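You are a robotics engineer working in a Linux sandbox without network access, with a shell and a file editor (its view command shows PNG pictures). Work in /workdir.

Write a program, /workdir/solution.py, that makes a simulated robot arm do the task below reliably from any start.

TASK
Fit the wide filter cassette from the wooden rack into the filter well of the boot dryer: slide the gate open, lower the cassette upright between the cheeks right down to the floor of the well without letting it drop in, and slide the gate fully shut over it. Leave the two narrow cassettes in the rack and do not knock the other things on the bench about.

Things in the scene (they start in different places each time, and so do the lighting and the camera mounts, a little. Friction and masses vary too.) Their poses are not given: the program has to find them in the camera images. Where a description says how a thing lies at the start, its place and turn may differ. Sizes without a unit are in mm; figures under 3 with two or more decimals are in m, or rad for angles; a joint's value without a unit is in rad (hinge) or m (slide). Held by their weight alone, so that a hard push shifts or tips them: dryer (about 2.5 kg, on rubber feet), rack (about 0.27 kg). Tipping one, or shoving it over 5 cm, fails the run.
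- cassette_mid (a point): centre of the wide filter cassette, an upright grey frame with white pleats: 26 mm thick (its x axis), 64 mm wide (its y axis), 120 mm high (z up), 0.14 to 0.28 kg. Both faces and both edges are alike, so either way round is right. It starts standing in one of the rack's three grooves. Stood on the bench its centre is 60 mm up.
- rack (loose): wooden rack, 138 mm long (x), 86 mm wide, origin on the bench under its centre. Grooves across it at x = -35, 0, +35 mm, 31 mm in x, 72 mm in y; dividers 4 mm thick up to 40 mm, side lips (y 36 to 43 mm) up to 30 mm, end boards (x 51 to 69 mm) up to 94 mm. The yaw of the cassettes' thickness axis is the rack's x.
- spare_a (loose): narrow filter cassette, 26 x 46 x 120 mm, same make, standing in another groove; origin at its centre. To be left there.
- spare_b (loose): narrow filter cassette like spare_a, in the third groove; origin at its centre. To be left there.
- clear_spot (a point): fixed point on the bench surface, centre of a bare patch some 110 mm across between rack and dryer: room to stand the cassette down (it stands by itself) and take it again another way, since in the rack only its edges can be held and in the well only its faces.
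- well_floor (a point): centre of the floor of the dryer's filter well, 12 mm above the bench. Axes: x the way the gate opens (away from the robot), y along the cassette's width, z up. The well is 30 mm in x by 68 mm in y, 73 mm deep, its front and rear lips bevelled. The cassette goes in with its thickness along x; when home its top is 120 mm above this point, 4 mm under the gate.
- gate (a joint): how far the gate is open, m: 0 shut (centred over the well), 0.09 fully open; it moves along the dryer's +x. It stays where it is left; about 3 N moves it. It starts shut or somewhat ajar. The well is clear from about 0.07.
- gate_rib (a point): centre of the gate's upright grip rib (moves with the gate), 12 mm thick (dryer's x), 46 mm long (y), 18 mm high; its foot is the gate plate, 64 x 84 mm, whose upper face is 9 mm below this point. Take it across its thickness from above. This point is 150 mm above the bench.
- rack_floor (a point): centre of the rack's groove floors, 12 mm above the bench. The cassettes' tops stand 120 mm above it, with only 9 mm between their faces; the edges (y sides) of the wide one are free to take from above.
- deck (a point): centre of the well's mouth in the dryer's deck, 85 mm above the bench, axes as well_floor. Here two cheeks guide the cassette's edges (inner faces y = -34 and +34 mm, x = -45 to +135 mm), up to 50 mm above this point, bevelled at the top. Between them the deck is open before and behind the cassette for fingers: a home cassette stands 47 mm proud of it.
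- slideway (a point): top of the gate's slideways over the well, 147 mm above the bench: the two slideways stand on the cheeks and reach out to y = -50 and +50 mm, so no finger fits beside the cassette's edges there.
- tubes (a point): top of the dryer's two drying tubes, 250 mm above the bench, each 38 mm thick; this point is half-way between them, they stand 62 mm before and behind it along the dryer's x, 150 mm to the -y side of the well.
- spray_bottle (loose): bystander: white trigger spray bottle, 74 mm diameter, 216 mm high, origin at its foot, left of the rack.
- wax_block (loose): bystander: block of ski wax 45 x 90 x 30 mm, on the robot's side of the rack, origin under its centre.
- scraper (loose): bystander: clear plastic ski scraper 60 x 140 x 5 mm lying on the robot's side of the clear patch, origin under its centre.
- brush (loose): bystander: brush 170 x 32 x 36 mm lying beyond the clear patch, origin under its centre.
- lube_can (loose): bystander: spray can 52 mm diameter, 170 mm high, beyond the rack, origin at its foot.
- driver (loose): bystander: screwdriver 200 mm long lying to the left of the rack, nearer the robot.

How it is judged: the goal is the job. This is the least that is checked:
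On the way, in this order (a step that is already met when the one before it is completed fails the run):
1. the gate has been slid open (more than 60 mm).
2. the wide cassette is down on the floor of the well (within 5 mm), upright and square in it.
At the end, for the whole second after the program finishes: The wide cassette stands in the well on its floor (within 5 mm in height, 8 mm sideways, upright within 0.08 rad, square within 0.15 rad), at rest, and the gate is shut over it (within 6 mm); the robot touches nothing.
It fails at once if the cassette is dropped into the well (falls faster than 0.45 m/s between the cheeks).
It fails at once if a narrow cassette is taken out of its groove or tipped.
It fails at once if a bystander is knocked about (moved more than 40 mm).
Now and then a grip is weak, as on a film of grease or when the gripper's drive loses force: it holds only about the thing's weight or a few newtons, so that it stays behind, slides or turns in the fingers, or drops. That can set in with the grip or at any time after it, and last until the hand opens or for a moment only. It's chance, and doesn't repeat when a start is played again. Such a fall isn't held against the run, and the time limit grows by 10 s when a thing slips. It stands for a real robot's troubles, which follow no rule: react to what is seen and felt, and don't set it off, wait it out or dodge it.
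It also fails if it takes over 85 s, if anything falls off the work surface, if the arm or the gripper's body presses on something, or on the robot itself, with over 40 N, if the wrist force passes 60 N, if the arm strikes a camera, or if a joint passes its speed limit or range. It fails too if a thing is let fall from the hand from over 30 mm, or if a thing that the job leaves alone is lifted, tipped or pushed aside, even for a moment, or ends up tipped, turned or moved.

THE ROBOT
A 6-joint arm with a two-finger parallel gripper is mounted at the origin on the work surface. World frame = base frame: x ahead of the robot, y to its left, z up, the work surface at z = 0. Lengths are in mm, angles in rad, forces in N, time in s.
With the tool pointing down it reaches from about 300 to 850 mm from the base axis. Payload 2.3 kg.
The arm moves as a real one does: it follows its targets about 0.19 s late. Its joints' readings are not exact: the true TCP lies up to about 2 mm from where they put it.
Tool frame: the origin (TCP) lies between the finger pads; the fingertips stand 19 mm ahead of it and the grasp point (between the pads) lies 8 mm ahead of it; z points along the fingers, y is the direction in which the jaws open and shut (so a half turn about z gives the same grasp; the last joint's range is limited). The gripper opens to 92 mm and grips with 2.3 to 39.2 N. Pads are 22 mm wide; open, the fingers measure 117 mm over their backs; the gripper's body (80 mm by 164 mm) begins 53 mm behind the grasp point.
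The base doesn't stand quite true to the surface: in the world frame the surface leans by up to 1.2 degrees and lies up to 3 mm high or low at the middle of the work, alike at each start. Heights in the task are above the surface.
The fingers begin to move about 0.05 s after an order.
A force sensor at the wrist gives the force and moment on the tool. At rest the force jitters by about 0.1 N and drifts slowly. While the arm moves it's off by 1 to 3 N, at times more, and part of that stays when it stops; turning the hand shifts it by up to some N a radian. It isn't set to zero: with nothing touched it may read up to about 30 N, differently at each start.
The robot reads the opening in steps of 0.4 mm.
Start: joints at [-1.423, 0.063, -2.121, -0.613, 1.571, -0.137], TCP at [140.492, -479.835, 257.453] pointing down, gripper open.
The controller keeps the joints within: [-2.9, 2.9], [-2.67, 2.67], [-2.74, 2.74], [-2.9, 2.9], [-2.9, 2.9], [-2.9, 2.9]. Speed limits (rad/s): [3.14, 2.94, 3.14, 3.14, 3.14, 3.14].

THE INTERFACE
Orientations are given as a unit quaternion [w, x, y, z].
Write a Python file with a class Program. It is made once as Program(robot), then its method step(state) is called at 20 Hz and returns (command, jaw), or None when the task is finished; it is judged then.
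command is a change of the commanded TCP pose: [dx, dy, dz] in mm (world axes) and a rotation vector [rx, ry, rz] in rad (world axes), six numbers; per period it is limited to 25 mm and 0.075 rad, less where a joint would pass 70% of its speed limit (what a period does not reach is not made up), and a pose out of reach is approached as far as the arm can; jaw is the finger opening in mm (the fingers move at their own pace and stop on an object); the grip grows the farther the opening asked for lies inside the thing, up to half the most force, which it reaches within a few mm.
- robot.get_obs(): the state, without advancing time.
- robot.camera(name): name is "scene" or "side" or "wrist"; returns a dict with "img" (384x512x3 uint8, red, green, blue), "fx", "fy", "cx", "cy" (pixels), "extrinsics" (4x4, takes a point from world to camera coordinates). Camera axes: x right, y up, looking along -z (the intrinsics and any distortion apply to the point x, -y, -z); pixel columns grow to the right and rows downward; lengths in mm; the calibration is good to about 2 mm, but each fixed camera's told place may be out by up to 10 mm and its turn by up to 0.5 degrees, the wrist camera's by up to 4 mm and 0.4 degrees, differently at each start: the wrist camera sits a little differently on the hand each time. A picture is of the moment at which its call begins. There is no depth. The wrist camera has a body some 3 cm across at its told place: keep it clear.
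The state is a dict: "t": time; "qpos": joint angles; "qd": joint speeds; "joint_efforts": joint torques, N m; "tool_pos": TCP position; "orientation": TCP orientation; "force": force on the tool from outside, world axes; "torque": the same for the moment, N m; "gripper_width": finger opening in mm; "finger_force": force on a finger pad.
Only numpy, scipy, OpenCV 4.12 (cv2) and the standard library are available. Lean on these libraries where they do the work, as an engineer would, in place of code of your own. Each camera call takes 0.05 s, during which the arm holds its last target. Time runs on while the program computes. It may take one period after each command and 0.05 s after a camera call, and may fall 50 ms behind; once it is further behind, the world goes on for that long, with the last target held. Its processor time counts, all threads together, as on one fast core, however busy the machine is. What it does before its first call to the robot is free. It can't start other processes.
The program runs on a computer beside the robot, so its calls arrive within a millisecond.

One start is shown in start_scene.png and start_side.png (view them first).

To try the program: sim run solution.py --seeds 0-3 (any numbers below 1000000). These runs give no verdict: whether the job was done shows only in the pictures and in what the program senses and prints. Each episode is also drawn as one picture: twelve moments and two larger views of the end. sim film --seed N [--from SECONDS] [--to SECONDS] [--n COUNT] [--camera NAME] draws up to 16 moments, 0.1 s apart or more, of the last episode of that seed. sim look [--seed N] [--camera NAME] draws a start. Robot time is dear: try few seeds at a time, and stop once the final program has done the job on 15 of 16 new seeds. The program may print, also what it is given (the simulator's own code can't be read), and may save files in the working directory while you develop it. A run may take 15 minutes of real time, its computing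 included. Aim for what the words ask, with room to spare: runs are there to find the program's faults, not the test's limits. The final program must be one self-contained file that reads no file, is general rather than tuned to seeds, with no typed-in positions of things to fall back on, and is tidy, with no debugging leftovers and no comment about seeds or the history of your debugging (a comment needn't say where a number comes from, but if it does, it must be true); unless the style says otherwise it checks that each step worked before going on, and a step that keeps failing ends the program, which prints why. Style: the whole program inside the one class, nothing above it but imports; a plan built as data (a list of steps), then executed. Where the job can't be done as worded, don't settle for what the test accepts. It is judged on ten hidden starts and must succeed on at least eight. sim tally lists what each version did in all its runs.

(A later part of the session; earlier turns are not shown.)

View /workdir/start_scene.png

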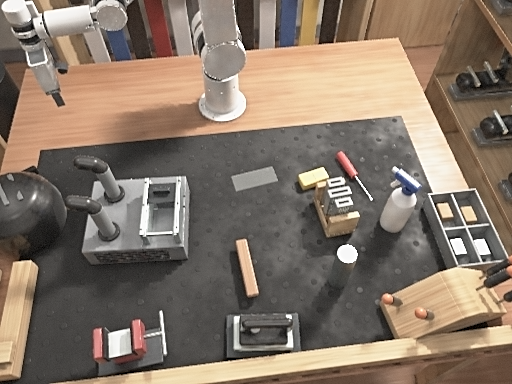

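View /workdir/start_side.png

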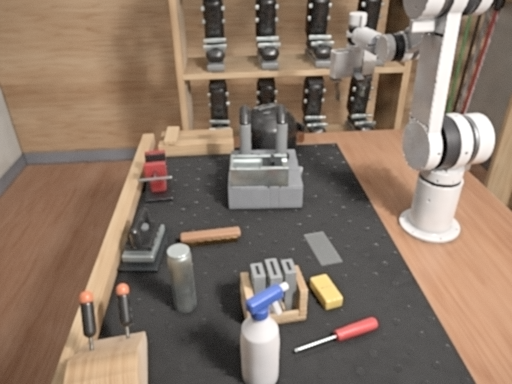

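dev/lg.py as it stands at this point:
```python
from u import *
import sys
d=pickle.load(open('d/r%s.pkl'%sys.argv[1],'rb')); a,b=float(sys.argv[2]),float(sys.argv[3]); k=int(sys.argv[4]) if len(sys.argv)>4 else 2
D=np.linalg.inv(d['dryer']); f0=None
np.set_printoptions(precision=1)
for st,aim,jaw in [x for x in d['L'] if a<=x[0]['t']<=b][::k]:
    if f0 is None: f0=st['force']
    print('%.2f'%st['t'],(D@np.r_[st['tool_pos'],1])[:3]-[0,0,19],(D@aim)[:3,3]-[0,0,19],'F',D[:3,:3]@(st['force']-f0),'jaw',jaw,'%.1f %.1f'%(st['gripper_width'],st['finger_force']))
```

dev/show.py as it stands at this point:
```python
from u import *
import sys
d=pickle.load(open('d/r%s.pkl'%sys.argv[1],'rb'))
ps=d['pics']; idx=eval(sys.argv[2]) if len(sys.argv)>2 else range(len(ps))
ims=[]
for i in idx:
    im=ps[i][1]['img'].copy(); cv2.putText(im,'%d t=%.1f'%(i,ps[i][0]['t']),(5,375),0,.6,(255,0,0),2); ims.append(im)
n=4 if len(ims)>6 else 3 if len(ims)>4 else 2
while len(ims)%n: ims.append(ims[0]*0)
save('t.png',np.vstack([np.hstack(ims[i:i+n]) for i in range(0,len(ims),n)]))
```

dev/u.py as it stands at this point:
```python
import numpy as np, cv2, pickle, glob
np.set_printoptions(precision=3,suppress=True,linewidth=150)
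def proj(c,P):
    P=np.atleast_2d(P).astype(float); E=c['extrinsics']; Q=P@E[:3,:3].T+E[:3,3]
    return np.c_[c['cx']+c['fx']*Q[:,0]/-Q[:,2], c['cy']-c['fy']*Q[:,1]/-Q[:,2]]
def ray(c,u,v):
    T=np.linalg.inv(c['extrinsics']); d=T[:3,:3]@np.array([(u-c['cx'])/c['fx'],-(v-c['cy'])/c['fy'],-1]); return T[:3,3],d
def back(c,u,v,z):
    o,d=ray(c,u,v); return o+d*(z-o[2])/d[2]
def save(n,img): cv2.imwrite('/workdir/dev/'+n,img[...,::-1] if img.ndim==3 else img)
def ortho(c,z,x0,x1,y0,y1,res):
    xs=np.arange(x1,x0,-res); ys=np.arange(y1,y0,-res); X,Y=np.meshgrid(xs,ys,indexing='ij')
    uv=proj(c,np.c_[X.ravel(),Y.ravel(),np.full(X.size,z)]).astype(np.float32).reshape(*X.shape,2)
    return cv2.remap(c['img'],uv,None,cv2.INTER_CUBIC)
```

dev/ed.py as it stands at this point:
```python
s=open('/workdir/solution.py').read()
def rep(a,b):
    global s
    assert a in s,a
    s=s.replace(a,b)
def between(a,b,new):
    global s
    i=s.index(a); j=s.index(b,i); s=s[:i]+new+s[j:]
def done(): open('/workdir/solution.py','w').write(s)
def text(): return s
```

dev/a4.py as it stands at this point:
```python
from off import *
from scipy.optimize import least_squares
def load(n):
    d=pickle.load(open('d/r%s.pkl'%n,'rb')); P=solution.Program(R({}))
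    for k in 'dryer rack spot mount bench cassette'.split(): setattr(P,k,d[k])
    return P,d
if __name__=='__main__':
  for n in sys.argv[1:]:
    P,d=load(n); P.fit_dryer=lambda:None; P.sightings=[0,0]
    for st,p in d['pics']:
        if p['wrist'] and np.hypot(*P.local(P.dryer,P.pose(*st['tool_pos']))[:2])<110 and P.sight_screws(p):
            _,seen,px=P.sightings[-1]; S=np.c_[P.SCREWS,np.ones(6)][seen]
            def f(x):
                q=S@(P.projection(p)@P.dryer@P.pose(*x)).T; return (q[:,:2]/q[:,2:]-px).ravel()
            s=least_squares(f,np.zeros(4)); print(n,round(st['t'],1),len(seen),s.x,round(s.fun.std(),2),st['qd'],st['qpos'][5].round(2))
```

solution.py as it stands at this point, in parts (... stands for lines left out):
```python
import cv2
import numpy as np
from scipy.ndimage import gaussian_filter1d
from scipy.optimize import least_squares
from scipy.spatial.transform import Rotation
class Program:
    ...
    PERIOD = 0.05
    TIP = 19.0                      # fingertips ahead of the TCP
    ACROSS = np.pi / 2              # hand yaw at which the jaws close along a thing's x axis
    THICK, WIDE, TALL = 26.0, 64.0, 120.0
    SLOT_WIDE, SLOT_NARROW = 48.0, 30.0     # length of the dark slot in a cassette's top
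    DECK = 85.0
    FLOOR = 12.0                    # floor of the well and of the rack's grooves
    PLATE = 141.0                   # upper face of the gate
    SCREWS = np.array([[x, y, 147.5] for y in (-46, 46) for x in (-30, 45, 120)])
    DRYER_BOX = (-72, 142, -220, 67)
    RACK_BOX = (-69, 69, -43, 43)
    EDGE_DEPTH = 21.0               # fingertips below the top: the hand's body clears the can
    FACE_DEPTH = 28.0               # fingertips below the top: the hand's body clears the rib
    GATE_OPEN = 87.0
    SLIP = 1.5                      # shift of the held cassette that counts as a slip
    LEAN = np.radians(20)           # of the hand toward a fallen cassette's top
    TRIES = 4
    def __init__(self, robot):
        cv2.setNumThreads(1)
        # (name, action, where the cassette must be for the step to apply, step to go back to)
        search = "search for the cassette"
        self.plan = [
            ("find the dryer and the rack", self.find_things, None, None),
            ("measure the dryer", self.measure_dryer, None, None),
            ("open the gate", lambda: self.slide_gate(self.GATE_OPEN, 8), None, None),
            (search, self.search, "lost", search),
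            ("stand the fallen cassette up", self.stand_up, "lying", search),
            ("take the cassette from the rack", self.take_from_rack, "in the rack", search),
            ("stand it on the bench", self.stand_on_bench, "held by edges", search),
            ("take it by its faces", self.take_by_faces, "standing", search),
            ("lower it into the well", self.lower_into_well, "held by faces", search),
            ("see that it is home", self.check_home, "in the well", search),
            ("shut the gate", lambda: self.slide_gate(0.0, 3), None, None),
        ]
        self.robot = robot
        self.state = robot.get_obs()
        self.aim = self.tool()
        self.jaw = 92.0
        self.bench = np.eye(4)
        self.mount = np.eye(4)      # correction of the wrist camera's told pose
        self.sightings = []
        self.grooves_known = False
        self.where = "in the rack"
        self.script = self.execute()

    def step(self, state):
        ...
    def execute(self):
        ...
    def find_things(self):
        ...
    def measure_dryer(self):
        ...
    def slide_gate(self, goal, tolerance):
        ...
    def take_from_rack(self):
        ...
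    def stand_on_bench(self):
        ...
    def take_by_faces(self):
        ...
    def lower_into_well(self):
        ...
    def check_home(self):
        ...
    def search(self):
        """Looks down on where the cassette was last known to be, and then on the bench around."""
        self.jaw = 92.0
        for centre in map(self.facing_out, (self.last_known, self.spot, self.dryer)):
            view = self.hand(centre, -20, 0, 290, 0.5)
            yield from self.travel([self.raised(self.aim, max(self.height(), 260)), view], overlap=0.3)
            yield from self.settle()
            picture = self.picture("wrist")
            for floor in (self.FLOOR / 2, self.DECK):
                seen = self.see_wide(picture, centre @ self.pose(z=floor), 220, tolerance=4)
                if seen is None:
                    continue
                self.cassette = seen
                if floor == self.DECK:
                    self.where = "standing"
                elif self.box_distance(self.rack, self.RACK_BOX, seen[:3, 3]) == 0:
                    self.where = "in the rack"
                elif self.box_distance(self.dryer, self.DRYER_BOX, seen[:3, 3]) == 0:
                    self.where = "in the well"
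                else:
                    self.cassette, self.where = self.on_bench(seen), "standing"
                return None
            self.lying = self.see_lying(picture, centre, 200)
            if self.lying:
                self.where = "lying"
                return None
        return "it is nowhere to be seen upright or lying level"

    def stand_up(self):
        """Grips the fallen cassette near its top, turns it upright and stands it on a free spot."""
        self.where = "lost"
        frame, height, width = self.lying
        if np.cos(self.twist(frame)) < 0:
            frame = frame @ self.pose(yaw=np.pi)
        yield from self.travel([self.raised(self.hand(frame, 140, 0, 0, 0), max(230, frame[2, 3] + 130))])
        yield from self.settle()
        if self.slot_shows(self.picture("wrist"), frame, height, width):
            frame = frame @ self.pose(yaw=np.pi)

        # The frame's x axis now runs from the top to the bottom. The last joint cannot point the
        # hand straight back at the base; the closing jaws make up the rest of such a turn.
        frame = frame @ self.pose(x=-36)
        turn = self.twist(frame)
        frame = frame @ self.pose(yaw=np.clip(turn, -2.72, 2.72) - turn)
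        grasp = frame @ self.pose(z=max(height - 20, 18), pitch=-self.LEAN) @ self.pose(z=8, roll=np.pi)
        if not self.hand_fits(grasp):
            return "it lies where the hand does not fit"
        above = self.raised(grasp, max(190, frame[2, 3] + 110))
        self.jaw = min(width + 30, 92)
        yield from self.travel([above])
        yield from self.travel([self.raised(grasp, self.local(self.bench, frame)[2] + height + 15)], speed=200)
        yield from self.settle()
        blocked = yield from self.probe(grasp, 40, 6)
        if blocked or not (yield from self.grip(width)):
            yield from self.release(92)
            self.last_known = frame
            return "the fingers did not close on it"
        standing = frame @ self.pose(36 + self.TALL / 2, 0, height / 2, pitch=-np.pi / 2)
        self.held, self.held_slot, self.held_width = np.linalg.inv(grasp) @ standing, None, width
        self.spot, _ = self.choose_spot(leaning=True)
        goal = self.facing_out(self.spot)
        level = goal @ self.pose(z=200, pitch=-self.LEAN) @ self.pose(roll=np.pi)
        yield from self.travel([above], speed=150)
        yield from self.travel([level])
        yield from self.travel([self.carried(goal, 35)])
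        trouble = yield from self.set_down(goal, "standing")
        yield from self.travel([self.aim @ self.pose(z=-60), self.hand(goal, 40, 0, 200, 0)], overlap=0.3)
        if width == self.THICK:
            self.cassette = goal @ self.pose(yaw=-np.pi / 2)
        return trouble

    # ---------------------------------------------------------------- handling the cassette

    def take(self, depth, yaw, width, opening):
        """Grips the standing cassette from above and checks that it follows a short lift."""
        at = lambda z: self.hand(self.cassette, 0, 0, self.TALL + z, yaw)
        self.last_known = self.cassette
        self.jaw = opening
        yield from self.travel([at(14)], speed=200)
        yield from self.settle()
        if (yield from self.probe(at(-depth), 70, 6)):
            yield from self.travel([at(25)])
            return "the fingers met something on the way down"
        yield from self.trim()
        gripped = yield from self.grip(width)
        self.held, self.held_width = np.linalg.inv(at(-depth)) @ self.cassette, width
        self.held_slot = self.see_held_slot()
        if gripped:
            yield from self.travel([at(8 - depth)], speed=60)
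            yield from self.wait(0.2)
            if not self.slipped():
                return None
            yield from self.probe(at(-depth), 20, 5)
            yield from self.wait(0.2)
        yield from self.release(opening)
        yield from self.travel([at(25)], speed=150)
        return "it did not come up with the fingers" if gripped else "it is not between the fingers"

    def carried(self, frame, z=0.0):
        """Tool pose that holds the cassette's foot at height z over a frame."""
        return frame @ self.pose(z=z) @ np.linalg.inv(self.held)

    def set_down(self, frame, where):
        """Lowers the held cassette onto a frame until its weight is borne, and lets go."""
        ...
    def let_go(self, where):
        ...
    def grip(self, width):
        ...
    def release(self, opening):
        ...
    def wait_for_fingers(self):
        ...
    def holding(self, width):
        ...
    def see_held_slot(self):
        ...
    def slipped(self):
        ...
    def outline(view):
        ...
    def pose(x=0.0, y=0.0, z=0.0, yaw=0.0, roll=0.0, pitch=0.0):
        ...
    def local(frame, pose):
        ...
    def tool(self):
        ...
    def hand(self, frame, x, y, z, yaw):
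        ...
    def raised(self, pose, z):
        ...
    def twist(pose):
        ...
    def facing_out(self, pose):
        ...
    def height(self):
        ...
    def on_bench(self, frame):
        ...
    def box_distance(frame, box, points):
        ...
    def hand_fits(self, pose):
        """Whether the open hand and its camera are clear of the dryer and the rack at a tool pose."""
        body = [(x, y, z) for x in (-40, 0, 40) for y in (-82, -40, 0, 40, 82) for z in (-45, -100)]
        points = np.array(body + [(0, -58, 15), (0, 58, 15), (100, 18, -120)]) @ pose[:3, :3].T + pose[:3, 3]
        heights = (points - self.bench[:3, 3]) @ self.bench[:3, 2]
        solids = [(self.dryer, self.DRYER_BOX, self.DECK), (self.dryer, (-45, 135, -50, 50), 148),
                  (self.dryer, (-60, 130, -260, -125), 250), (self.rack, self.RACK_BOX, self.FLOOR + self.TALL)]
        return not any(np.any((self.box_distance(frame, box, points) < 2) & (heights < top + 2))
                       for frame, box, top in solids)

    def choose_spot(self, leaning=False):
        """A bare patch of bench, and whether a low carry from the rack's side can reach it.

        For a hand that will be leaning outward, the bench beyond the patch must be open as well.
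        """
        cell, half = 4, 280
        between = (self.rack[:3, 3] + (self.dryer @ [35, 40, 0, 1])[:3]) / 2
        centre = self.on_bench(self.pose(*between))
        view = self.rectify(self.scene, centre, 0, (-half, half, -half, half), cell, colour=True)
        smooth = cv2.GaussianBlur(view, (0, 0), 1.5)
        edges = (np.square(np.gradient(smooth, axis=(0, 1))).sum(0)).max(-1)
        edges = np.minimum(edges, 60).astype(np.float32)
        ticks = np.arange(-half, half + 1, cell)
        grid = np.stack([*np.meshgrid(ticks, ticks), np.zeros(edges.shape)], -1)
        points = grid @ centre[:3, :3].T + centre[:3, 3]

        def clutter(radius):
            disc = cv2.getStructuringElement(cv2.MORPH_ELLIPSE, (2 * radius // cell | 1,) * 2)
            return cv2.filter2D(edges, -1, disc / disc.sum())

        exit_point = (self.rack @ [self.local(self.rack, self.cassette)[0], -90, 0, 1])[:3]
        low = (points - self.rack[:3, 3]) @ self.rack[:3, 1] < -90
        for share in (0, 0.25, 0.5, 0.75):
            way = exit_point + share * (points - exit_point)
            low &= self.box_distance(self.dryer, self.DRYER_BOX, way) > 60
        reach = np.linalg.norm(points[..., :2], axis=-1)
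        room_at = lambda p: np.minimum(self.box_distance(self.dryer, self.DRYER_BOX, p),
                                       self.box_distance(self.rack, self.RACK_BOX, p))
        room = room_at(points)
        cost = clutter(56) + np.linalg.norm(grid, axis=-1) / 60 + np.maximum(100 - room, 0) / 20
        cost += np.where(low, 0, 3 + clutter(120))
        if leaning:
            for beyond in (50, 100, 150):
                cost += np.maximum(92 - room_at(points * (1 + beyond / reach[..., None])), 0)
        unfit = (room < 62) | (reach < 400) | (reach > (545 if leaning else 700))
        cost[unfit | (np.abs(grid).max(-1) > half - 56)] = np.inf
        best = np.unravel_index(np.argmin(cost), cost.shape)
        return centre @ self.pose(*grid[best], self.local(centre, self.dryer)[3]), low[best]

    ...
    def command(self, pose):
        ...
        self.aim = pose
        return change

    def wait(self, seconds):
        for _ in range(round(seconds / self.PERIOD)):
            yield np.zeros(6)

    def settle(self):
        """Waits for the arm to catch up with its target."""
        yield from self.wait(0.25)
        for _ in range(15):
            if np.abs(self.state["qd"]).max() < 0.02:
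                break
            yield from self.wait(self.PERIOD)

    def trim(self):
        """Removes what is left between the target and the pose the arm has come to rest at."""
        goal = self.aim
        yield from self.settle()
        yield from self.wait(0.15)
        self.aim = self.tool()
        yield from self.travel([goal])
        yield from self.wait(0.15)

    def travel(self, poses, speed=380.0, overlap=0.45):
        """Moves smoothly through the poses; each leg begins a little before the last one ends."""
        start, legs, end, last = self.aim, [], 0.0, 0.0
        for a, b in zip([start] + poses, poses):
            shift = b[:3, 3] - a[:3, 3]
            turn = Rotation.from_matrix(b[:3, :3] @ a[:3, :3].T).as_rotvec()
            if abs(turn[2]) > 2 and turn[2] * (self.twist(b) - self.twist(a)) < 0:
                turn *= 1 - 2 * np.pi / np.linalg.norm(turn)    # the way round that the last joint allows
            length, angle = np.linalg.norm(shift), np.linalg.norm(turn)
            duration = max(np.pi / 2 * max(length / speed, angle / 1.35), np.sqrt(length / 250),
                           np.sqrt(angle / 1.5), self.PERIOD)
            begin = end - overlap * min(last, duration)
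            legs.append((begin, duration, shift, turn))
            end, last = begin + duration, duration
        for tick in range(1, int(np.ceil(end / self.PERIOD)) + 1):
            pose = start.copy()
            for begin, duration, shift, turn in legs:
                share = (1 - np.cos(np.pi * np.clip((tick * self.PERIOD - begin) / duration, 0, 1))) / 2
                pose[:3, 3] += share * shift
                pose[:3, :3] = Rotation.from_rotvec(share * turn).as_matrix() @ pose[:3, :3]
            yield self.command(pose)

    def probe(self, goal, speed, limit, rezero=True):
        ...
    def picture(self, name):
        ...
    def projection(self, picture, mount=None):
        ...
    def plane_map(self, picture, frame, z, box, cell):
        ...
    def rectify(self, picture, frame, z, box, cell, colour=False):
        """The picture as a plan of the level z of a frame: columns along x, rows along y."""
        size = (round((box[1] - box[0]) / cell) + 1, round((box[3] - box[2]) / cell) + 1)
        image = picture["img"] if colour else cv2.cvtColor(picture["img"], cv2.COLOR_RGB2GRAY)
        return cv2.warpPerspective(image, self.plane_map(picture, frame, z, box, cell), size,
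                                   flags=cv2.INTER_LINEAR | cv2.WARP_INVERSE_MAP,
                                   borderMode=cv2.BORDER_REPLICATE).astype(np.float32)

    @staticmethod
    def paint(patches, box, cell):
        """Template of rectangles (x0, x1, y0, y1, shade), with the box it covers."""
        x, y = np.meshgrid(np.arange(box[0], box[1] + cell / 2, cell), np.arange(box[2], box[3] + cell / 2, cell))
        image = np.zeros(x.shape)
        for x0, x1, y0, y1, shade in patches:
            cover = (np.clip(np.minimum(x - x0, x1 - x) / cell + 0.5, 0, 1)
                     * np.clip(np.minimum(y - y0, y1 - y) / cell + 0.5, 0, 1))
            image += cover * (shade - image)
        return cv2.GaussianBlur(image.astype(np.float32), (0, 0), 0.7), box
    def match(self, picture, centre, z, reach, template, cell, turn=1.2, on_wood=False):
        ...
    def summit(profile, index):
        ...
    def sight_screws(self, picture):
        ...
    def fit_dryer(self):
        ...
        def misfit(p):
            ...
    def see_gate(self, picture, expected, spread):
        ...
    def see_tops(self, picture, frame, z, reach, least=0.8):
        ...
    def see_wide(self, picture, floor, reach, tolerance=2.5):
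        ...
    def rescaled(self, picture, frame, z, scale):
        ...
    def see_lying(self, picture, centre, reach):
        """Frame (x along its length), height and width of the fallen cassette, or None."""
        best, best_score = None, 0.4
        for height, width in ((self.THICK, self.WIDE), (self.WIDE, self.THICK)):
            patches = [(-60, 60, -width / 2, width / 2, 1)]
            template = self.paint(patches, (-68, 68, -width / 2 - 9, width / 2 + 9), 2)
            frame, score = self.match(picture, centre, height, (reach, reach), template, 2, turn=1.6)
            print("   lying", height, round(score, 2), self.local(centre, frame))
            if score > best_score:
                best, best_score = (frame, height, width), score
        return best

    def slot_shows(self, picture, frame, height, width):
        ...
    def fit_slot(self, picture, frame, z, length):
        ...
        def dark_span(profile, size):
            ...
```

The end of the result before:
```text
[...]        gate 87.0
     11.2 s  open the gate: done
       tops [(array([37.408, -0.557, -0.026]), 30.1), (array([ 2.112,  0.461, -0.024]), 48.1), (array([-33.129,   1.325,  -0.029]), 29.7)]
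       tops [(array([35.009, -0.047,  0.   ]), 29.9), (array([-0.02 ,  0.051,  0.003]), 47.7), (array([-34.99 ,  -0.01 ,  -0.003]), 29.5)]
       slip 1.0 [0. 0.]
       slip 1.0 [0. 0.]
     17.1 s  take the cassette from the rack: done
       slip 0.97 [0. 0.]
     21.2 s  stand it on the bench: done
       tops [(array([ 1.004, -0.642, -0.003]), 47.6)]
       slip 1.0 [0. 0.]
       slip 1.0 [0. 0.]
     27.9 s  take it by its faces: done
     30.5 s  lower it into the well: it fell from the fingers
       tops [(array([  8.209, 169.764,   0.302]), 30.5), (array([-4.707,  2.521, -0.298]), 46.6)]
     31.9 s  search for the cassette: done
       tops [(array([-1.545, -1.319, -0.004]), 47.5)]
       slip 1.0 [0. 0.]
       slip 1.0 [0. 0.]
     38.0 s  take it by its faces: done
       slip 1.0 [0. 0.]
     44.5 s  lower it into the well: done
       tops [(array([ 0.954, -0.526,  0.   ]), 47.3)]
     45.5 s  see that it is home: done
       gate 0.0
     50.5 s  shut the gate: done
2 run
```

```bash
cd /workdir; sim film --seed 12 --from 28 --to 51.3 --n 16 --camera side; cd dev; python3 lg.py 12 37 48 4;  python3 show.py 12 "range(-4,0)"
```

View /workdir/dev/t.png

```text
picture: /workdir/pics/part_0_12.png
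37.02 [-79.6 277.8  27.8] [-107.3  266.4    8.4] F [0. 0. 0.] jaw 92 91.8 0.0
37.22 [-79.5 277.7  20.2] [-107.3  266.4    6.5] F [ 0.8 -0.1 -0.1] jaw 50.0 89.1 0.0
37.42 [-79.6 277.5  17.3] [-107.3  266.4    6.5] F [ 0.6 -1.6  0.9] jaw 50.0 64.6 0.5
37.62 [-79.5 277.6  17.4] [-107.3  266.4    7.7] F [ 0.  -0.6 -0.2] jaw 50.0 63.8 19.6
37.82 [-79.1 277.7  18.3] [-107.3  266.4   17.3] F [ 0.6 -0.5 -1.7] jaw 50.0 63.8 19.6
38.02 [-79.4 277.6  26.5] [-107.3  266.4   35.5] F [ 0.6 -1.  -2.6] jaw 50.0 63.8 19.6
38.22 [-79.3 277.6  43.8] [-107.3  266.4   60.3] F [ 0.9 -0.  -2.3] jaw 50.0 63.8 19.6
38.42 [-79.2 277.5  67.3] [-107.3  266.4   89.2] F [ 0.1  0.1 -1.3] jaw 50.0 63.8 19.6
38.62 [-79.1 277.4  95.5] [-107.3  266.4  119. ] F [ 0.  -0.  -1.2] jaw 50.0 63.8 19.6
38.82 [-79.  277.3 125.4] [-107.3  266.4  146.6] F [ 0.8 -1.2 -2.7] jaw 50.0 63.8 19.6
39.02 [-79.3 277.2 153.8] [-107.3  266.4  169.1] F [ 1.2 -1.6 -2.2] jaw 50.0 63.8 19.6
39.22 [-79.9 276.9 177.2] [-107.3  266.4  184.1] F [ 1.  -0.6 -1.6] jaw 50.0 63.8 19.6
39.42 [-80.  277.  193.7] [-107.3  266.4  189.9] F [ 0.6 -0.4 -1.6] jaw 50.0 63.8 19.6
39.62 [-79.9 277.1 200.7] [-94.  266.1 189. ] F [ 0.5 -0.3 -1.6] jaw 50.0 63.8 19.6
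39.82 [-68.3 278.  199.6] [-46.  265.1 185.6] F [ 1.1 -0.8 -1.2] jaw 50.0 63.8 19.6
40.02 [-26.1 277.5 195.7] [  2.6 264.1 182. ] F [ 0.9  0.9 -3.5] jaw 50.0 63.8 19.6
40.22 [ 22.  276.1 191.7] [ 17.1 263.8 181. ] F [-0.3  0.7 -1.1] jaw 50.0 63.8 19.6
40.42 [ 42.1 275.2 189.7] [ 17.4 263.8 179.1] F [ 0.9 -0.3 -2.1] jaw 50.0 63.8 19.6
40.62 [ 42.6 274.6 185.9] [ 18.4 264.1 173.5] F [ 0.5 -0.1 -1.6] jaw 50.0 63.8 19.6
40.82 [ 44.6 274.5 181.3] [ 20.  264.5 164.9] F [ 0.2 -0.3 -1.9] jaw 50.0 63.8 19.6
41.02 [ 47.2 275.1 174.5] [ 21.9 265.  154.3] F [ 1.2  0.7 -1.4] jaw 50.0 63.8 19.6
41.22 [ 50.2 275.9 165.9] [ 24.  265.6 143. ] F [ 1.  -1.2 -2. ] jaw 50.0 63.8 19.6
41.42 [ 52.7 276.5 155. ] [ 26.  266.1 132.2] F [ 0.2 -0.1 -1.3] jaw 50.0 63.8 19.6
41.62 [ 55.  277.  144.1] [ 27.6 266.5 123.3] F [ 0.3 -0.1 -0.9] jaw 50.0 63.8 19.6
41.82 [ 56.8 277.5 134.6] [ 28.7 266.8 117.2] F [ 0.9 -0.2 -2.1] jaw 50.0 63.8 19.6
42.02 [ 58.2 277.8 127.4] [ 29.2 266.9 114.8] F [ 0.3 -0.8 -1.2] jaw 50.0 63.8 19.6
42.22 [ 58.8 277.9 122.9] [ 29.2 266.9 111.7] F [ 0.1 -0.8 -1.3] jaw 50.0 63.8 19.6
42.42 [ 56.5 277.7 122.4] [ 29.2 266.9 111.7] F [ 0.1 -0.4 -1.4] jaw 50.0 63.8 19.6
42.62 [ 57.  278.1 123.5] [ 29.2 266.9 108.8] F [ 0.6 -0.3 -1.5] jaw 50.0 63.8 19.6
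42.82 [ 57.3 278.2 121. ] [ 29.2 266.9 105.8] F [ 0.7 -0.6 -1.4] jaw 50.0 63.8 19.6
43.02 [ 56.8 278.2 117. ] [ 29.2 266.9 102.8] F [ 0.9 -0.5 -1.5] jaw 50.0 63.8 19.6
43.22 [ 57.  278.2 114.1] [ 29.2 266.9  99.9] F [ 0.4 -0.6 -1.7] jaw 50.0 63.8 19.6
43.42 [ 57.  278.2 111. ] [ 29.2 266.9  96.9] F [ 0.3 -0.9 -1.2] jaw 50.0 63.8 19.6
43.62 [ 57.  278.2 108. ] [ 29.2 266.9  94. ] F [ 0.3 -0.3 -1.4] jaw 50.0 63.8 19.6
43.82 [ 57.  278.2 105. ] [ 29.2 266.9  91. ] F [ 0.4 -0.7 -1.6] jaw 50.0 63.8 19.6
44.02 [ 57.  278.2 102.1] [ 29.2 266.9  88. ] F [ 0.5 -0.4 -1.5] jaw 50.0 63.8 19.6
44.22 [ 57.  278.2  99.1] [ 29.2 266.9  85.1] F [ 0.8 -0.5 -1.8] jaw 50.0 63.8 19.6
44.42 [ 57.  278.2  96.2] [ 29.2 266.9  82.1] F [ 0.6 -0.5 -1.7] jaw 50.0 63.8 19.6
44.62 [ 57.  278.2  93.2] [ 29.2 266.9  79.1] F [ 0.5 -0.5 -1.2] jaw 50.0 63.8 19.6
44.82 [ 57.  278.2  90.2] [ 29.2 266.9  76.2] F [ 0.7 -0.2 -1.5] jaw 50.0 63.8 19.6
45.02 [ 57.  278.2  87.3] [ 29.2 266.9  73.2] F [ 0.8 -0.2 -1.9] jaw 50.0 63.8 19.6
45.22 [ 57.  278.3  84.3] [ 29.2 266.9  71.7] F [ 0.8 -0.6 -1.4] jaw 84.0 63.8 19.6
45.42 [ 56.9 278.2  82.7] [ 29.2 266.9  71.7] F [ 0.4 -0.4  0.1] jaw 84.0 81.7 0.0
45.62 [ 57.  278.3  82.6] [ 30.6 267.3  72.3] F [ 0.4 -0.3  0.1] jaw 84.0 84.0 0.0
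45.82 [ 57.5 278.4  83.8] [ 57.3 274.2  82.3] F [ 0.3 -0.4 -0.7] jaw 84.0 84.0 0.0
46.02 [ 75.7 282.   89.9] [ 82.5 280.8  93.4] F [ 0.6  0.2 -0.3] jaw 84.0 84.0 0.0
46.22 [ 80.6 283.3  94. ] [ 80.6 280.3 104.2] F [ 1.3 -0.9 -1. ] jaw 84.0 84.0 0.0
46.42 [ 86.8 284.7 105.5] [ 75.8 279.1 122.7] F [ 0.7 -0.4 -0.7] jaw 84.0 84.0 0.0
46.62 [ 84.3 284.9 117.7] [ 69.9 277.5 145.7] F [-0.6  0.3  0.3] jaw 84.0 84.0 0.0
46.82 [ 78.7 283.6 140.2] [ 63.9 275.9 168.8] F [ 1.6 -0.1  0.4] jaw 84.0 84.0 0.0
47.02 [ 71.1 281.7 163.2] [ 59.  274.7 187.5] F [-0.7 -0.6  0.8] jaw 84.0 84.0 0.0
47.22 [ 65.2 280.2 182.4] [ 56.2 273.9 198.3] F [-1.  -0.1 -0.2] jaw 84.0 84.0 0.0
47.42 [ 61.1 279.2 194. ] [ 55.8 273.8 201.5] F [ 0.7 -0.3  0.3] jaw 92.0 84.0 0.0
47.62 [ 60.3 278.8 199.1] [ 55.8 273.8 231. ] F [ 0.  -0.5 -0.6] jaw 92.0 91.0 0.0
47.82 [ 60.8 278.6 224.6] [ 54.3 273.8 261.4] F [ 0.3 -0.5 -0.2] jaw 92.0 91.8 0.0
```

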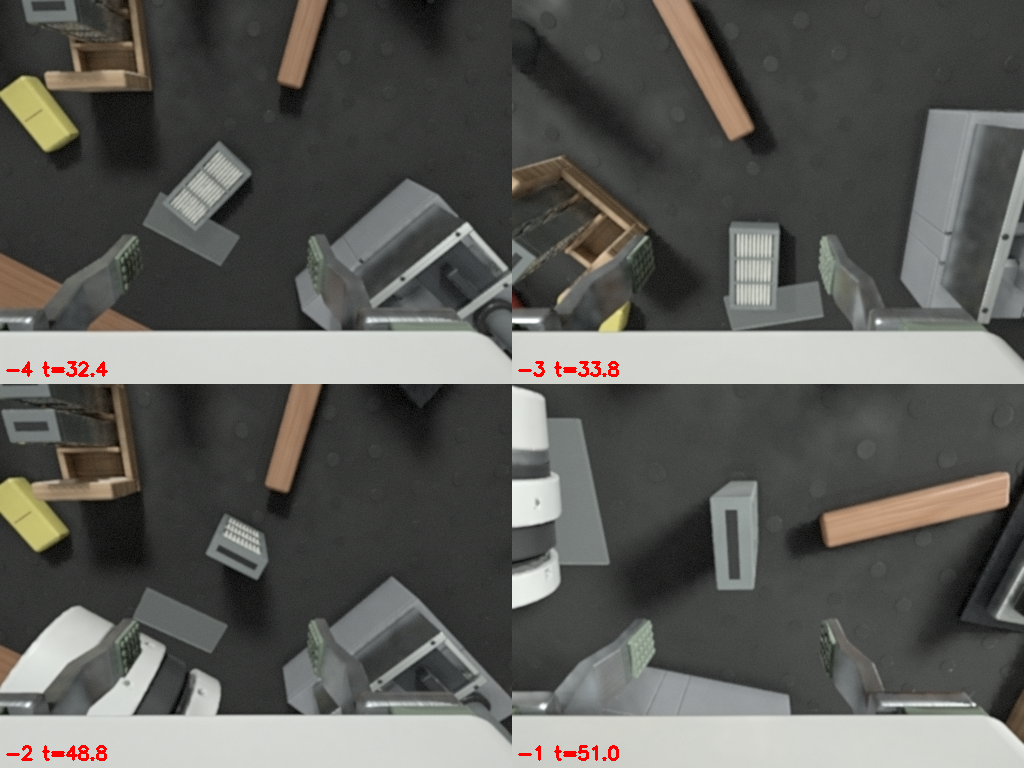

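```bash
cd /workdir/dev; python3 -c "
from u import *
d=pickle.load(open('d/r12.pkl','rb'))
for st,aim,j in d['L'][::5]:
    if 36<st['t']<48: print(round(st['t'],2),st['qpos'],st['tool_pos'],st['tool_pos']-aim[:3,3])
"
```

View /workdir/pics/part_0_12.png

```text
36.02 [ 0.051  1.049 -2.664 -2.479  1.494  0.194] [407.645  73.789  71.081] [28.286  6.557 12.065]
36.27 [ 0.051  1.056 -2.661 -2.491  1.494  0.193] [408.906  73.855  71.836] [29.476  6.634 16.651]
36.52 [ 0.051  1.082 -2.652 -2.507  1.494  0.193] [408.969  73.858  66.204] [29.363  6.664 20.596]
36.77 [ 0.051  1.128 -2.635 -2.533  1.494  0.193] [408.537  73.837  55.578] [28.755  6.669 19.546]
37.02 [ 0.051  1.169 -2.617 -2.557  1.495  0.193] [408.879  73.869  46.384] [28.921  6.727 19.929]
37.27 [ 0.05   1.207 -2.599 -2.577  1.494  0.193] [408.998  73.553  37.248] [29.005  6.417 12.709]
37.52 [ 0.05   1.213 -2.596 -2.58   1.495  0.193] [409.002  73.613  35.904] [29.009  6.477 11.365]
37.77 [ 0.05   1.212 -2.596 -2.58   1.495  0.193] [409.214  73.643  36.11 ] [29.36   6.486  4.014]
38.02 [ 0.05   1.174 -2.614 -2.559  1.495  0.193] [408.998  73.63   45.074] [29.538  6.414 -8.448]
38.27 [ 0.05   1.072 -2.655 -2.498  1.495  0.193] [408.752  73.619  67.627] [ 29.874   6.315 -17.658]
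38.52 [ 0.05   0.903 -2.702 -2.376  1.495  0.193] [408.219  73.59   99.503] [ 30.019   6.185 -22.65 ]
38.77 [ 0.05   0.677 -2.735 -2.183  1.495  0.193] [407.685  73.564 136.47 ] [ 30.145   6.06  -21.581]
39.02 [ 0.05   0.435 -2.742 -1.95   1.495  0.193] [406.747  73.517 172.339] [ 29.739   5.934 -14.724]
39.27 [ 0.05   0.242 -2.729 -1.746  1.495  0.194] [405.557  73.511 200.613] [28.868  5.879 -3.797]
39.52 [ 0.051  0.136 -2.714 -1.627  1.495  0.194] [405.089  73.618 217.029] [26.959  6.264  9.121]
39.77 [ 0.047  0.132 -2.693 -1.598  1.501  0.173] [411.004  73.594 218.728] [-12.457  14.902  13.299]
40.02 [ 0.004  0.231 -2.566 -1.571  1.545  0.047] [458.428  65.03  215.178] [-26.333  18.051  13.102]
40.27 [-0.036  0.333 -2.407 -1.515  1.592 -0.087] [514.044  53.905 211.657] [15.052  9.638 10.479]
40.52 [-0.045  0.347 -2.364 -1.467  1.602 -0.122] [525.472  51.285 208.553] [25.616  6.961 11.546]
40.77 [-0.041  0.3   -2.291 -1.237  1.588 -0.124] [527.312  50.289 203.504] [25.51   5.837 15.89 ]
41.02 [-0.03   0.275 -2.109 -0.808  1.56  -0.114] [530.653  50.448 195.353] [26.175  5.82  20.647]
41.27 [-0.018  0.361 -1.81  -0.295  1.53  -0.096] [534.666  50.674 184.21 ] [27.271  5.853 23.578]
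41.52 [-0.008  0.562 -1.428  0.216  1.506 -0.072] [538.013  50.865 170.454] [27.989  5.87  22.505]
41.77 [-0.003  0.815 -1.014  0.671  1.492 -0.049] [540.851  50.999 157.865] [28.964  5.881 18.901]
42.02 [-0.     1.049 -0.631  1.023  1.486 -0.032] [542.829  51.084 148.526] [30.186  5.916 13.215]
42.27 [ 0.001  1.17  -0.426  1.184  1.484 -0.026] [543.26   51.108 143.32 ] [30.553  5.948 11.046]
42.52 [ 0.002  1.176 -0.416  1.199  1.483 -0.024] [541.207  51.483 144.043] [28.474  6.327 13.25 ]
42.77 [ 0.002  1.178 -0.415  1.197  1.483 -0.024] [542.039  51.659 143.125] [29.238  6.514 16.035]
43.02 [ 0.002  1.181 -0.425  1.186  1.483 -0.024] [541.762  51.662 138.092] [28.893  6.526 14.705]
43.27 [ 0.002  1.182 -0.433  1.175  1.483 -0.024] [541.968  51.656 134.364] [29.03  6.53 14.68]
43.52 [ 0.002  1.184 -0.442  1.165  1.483 -0.024] [542.019  51.653 130.56 ] [29.013  6.538 14.579]
43.77 [ 0.002  1.186 -0.45   1.155  1.483 -0.024] [542.096  51.647 126.851] [29.022  6.543 14.573]
44.02 [ 0.002  1.188 -0.457  1.146  1.483 -0.024] [542.162  51.646 123.14 ] [29.021  6.551 14.565]
44.27 [ 0.002  1.19  -0.464  1.137  1.483 -0.024] [542.23   51.643 119.436] [29.021  6.558 14.564]
44.52 [ 0.002  1.192 -0.471  1.128  1.483 -0.024] [542.298  51.641 115.733] [29.02   6.567 14.564]
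44.77 [ 0.002  1.195 -0.477  1.119  1.483 -0.024] [542.365  51.639 112.031] [29.019  6.575 14.565]
45.02 [ 0.002  1.198 -0.483  1.11   1.483 -0.024] [542.433  51.636 108.327] [29.019  6.582 14.565]
45.27 [ 0.002  1.2   -0.489  1.102  1.483 -0.024] [542.429  51.632 104.74 ] [28.989  6.582 12.459]
45.52 [ 0.002  1.201 -0.491  1.099  1.483 -0.024] [542.558  51.624 103.679] [29.117  6.574 11.398]
45.77 [ 0.002  1.204 -0.485  1.103  1.483 -0.024] [542.63   51.627 103.534] [9.226 4.807 3.546]
46.02 [ 0.003  1.343 -0.166  1.274  1.483 -0.024] [561.521  52.214 111.28 ] [-6.367  2.33  -3.68 ]
46.27 [ 0.003  1.442  0.08   1.399  1.485 -0.026] [567.468  52.762 119.424] [  2.79    3.093 -10.234]
46.52 [ 0.003  1.634  0.59   1.578  1.488 -0.037] [571.95   53.445 131.5  ] [ 14.614   4.303 -23.741]
46.77 [-0.     1.792  1.125  1.678  1.498 -0.059] [565.578  53.516 155.752] [ 16.623   4.977 -28.696]
47.02 [-0.008  1.904  1.563  1.682  1.517 -0.083] [555.591  52.882 184.477] [ 13.564   4.84  -24.11 ]
47.27 [-0.017  1.986  1.852  1.629  1.539 -0.101] [547.835  52.335 207.269] [  9.219   4.538 -13.206]
47.52 [-0.022  2.027  1.972  1.589  1.551 -0.108] [543.72   52.081 217.531] [  5.496   4.26  -16.327]
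47.77 [-0.024  1.978  1.957  1.609  1.553 -0.11 ] [543.639  51.717 236.795] [  6.616   3.726 -40.043]
```

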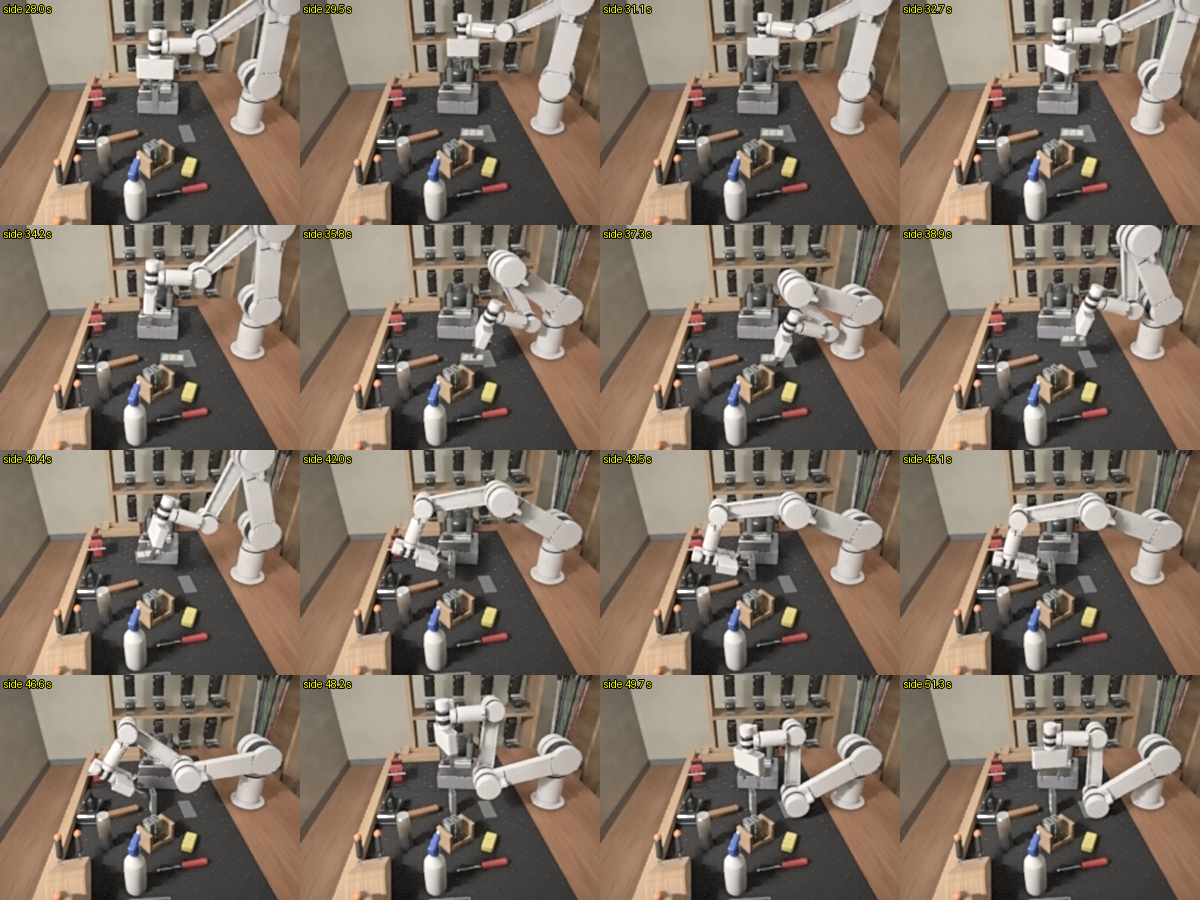

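```bash
cd /workdir/dev; python3 - <<'E'
from ed import *
between("    def stand_up","    # ---------------------------------------------------------------- handling",'''    def find_top(self):
        """Looks at one end of the fallen cassette and turns its frame to run from top to foot."""
        frame, height, width = self.lying
        if np.cos(self.twist(frame)) < 0:
            frame = frame @ self.pose(yaw=np.pi)
        back = np.clip(760 - np.hypot(*frame[:2, 3]), 100, 185)
        yield from self.travel([self.hand(frame, back, 0, 195, 0)])
        yield from self.settle()
        if self.slot_shows(self.picture("wrist"), frame, height, width):
            frame = frame @ self.pose(yaw=np.pi)
        self.lying = frame, height, width
        self.spot, _ = self.choose_spot(leaning=True)
        cramped = self.local(self.facing_out(frame), frame @ self.pose(x=-60))[0] < -20 and np.hypot(*frame[:2, 3]) < 455
        self.where = "lying near the base" if cramped else "lying, top known"

    def shift_outward(self):
        """Lays the fallen cassette farther out, where the arm has room to lean the hand inward."""
        frame, height, width = self.lying
        trouble = yield from self.pick_up(frame, 0, 0)
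        if trouble:
            return trouble
        goal = self.facing_out(self.spot)
        yield from self.travel([self.carried(goal, 170)])
        self.lying = goal, height, width
        return (yield from self.set_down(goal, "lying, top known"))

    def stand_up(self):
        """Grips the fallen cassette near its top, turns it upright and stands it on a free spot."""
        frame, height, width = self.lying
        trouble = yield from self.pick_up(frame, -36, self.LEAN)
        if trouble:
            return trouble
        goal = self.facing_out(self.spot)
        yield from self.travel([self.carried(goal @ self.pose(x=36), 170)])
        self.held = self.held @ self.pose(self.TALL / 2, 0, height / 2, pitch=-np.pi / 2)
        yield from self.travel([self.carried(goal, 32)], turn_speed=0.9)
        trouble = yield from self.set_down(goal, "standing")
        yield from self.travel([self.hand(goal, 0, 0, self.TALL - 20, 0)], turn_speed=0.9)
        if width == self.THICK:
            self.cassette = goal @ self.pose(yaw=-np.pi / 2)
        return trouble

''')
rep('''    def carried(''','''    def pick_up(self, frame, x, lean):
        """Grips the fallen cassette at x along its length, the hand leaning toward -x, and lifts it."""
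        _, height, width = self.lying
        self.where, self.last_known = "lost", frame
        # The last joint cannot point the hand straight back at the base; the jaws turn the
        # cassette the rest of the way as they close.
        frame = frame @ self.pose(x=x)
        frame = frame @ self.pose(yaw=np.clip(self.twist(frame), -2.72, 2.72) - self.twist(frame))
        at = lambda z, lean: frame @ self.pose(z=z, pitch=-lean) @ self.pose(z=8, roll=np.pi)
        level = max(height - 20, 18)
        if not self.hand_fits(at(level, lean)):
            return "it lies where the hand does not fit"
        self.jaw = min(width + 30, 92)
        if self.height() < height:
            yield from self.travel([self.raised(self.aim, height + 40)])
        else:
            yield from self.travel([at(190, 0)])
        yield from self.travel([at(height + 25, lean)], speed=250)
        yield from self.trim()
        blocked = yield from self.probe(at(level, lean), 50, 6)
        yield from self.settle()
        if blocked or not (yield from self.grip(width)):
            yield from self.release(92)
            yield from self.travel([at(190, 0)], speed=250)
            return "the fingers did not close on it"
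        self.held = np.linalg.inv(at(level, lean)) @ frame @ self.pose(x=-x)
        self.held_slot, self.held_width = None, width
        yield from self.travel([at(level + 40, lean), at(level + 170, 0)], speed=200)

    def carried(''')
rep('''        yield from self.travel([self.carried(goal @ self.pose(x=36), 170)])''','''        yield from self.travel([self.hand(goal, 0, 0, 180, 0)])''')
rep('''            ("stand the fallen cassette up", self.stand_up, "lying", search),
''','''            ("tell the fallen cassette's top", self.find_top, "lying", search),
            ("shift it away from the base", self.shift_outward, "lying near the base", search),
            ("stand it up", self.stand_up, "lying, top known", search),
''')
rep("def travel(self, poses, speed=380.0, overlap=0.45):","def travel(self, poses, speed=380.0, turn_speed=1.35, overlap=0.45):")
rep("angle / 1.35)","angle / turn_speed)")
rep("545 if leaning","510 if leaning")
rep("(reach < 400)","(reach < (470 if leaning else 400))")
between("    def settle","    def trim",'''    def settle(self):
        """Waits for the arm to come to rest, and makes up any motion that the controller cut short."""
        for _ in range(2):
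            yield from self.wait(0.25)
            for _ in range(15):
                if np.abs(self.state["qd"]).max() < 0.02:
                    break
                yield from self.wait(self.PERIOD)
            miss = np.linalg.inv(self.aim) @ self.tool()
            if np.linalg.norm(miss[:3, 3]) < 4 and Rotation.from_matrix(miss[:3, :3]).magnitude() < 0.02:
                break
            goal, self.aim = self.aim, self.tool()
            yield from self.travel([goal], speed=100)

''')
rep('''        yield from self.probe(at(-depth), 20, 5)''','''        yield from self.probe(at(-depth), 20, 5)''')
between("        best, best_score = None, 0.4","            print(\"   lying\"",'''        image = picture["img"]
        others = (np.ptp(image, axis=2) > 12 + 0.15 * image.max(2)).astype(np.uint8)
        for frame, (x0, x1, y0, y1), top in self.solids():
            corners = np.array([(x, y, z, 1) for x in (x0, x1) for y in (y0, y1) for z in (0, top)])
            q = corners @ (self.projection(picture) @ frame).T
            cv2.fillConvexPoly(others, cv2.convexHull((q[:, :2] / q[:, 2:]).astype(np.int32)), 1)
        bare = dict(picture, img=cv2.inpaint(image, cv2.dilate(others, np.ones((7, 7))), 2, cv2.INPAINT_TELEA))
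        self.dbg = bare["img"]
        best, best_score = None, 0.65
        for height, width, patches in (
                (self.THICK, self.WIDE, [(-60, 60, -32, 32, 0.55), (-50, 50, -24, 24, 1)]),
                (self.WIDE, self.THICK, [(-60, 60, -13, 13, 1)])):
            template = self.paint(patches, (-68, 68, -width / 2 - 9, width / 2 + 9), 2)
            frame, score = self.match(bare, centre, height, (reach, reach), template, 2, turn=1.6)
''')
between("        solids = [","    def choose_spot",'''        return not any(np.any((self.box_distance(frame, box, points) < 2) & (heights < top + 2))
                       for frame, box, top in self.solids())

    def solids(self):
        """Blocks (frame, rectangle, height) that enclose the dryer and the rack."""
        return [(self.dryer, self.DRYER_BOX, self.DECK), (self.dryer, (-45, 135, -50, 50), 148),
                (self.dryer, (-60, 130, -260, -125), 250), (self.rack, self.RACK_BOX, self.FLOOR + self.TALL)]

''')
rep("self.see_lying(picture, centre, 200)","self.see_lying(picture, centre, 220)")
done()
E
cat > a7.py <<'E'
from a4 import *
ims=[]
for n,k in ((12,-4),(12,-2),(13,11)):
    P,d=load(n); st,p=d['pics'][k]; c=P.facing_out(P.pose(*st['tool_pos']))@P.pose(20); t=time.process_time(); P.see_lying(p,c,220); print(time.process_time()-t); ims.append(P.dbg)
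save('t.png',np.hstack(ims))
E
python3 a7.py
```

View /workdir/dev/t.png

```text
   lying 26.0 0.89 [-83.8    27.725   0.     -0.24 ]
   lying 64.0 0.75 [107.308 254.646  -0.      0.32 ]
0.2113185929999999
   lying 26.0 0.75 [-195.242    4.69    -0.       1.44 ]
   lying 64.0 0.73 [267.372  39.682  -0.      0.64 ]
0.20763008100000002
   lying 26.0 0.87 [-151.922   -3.451    0.       1.36 ]
   lying 64.0 0.8 [ -86.386 -176.482    0.       1.28 ]
0.30501073
```

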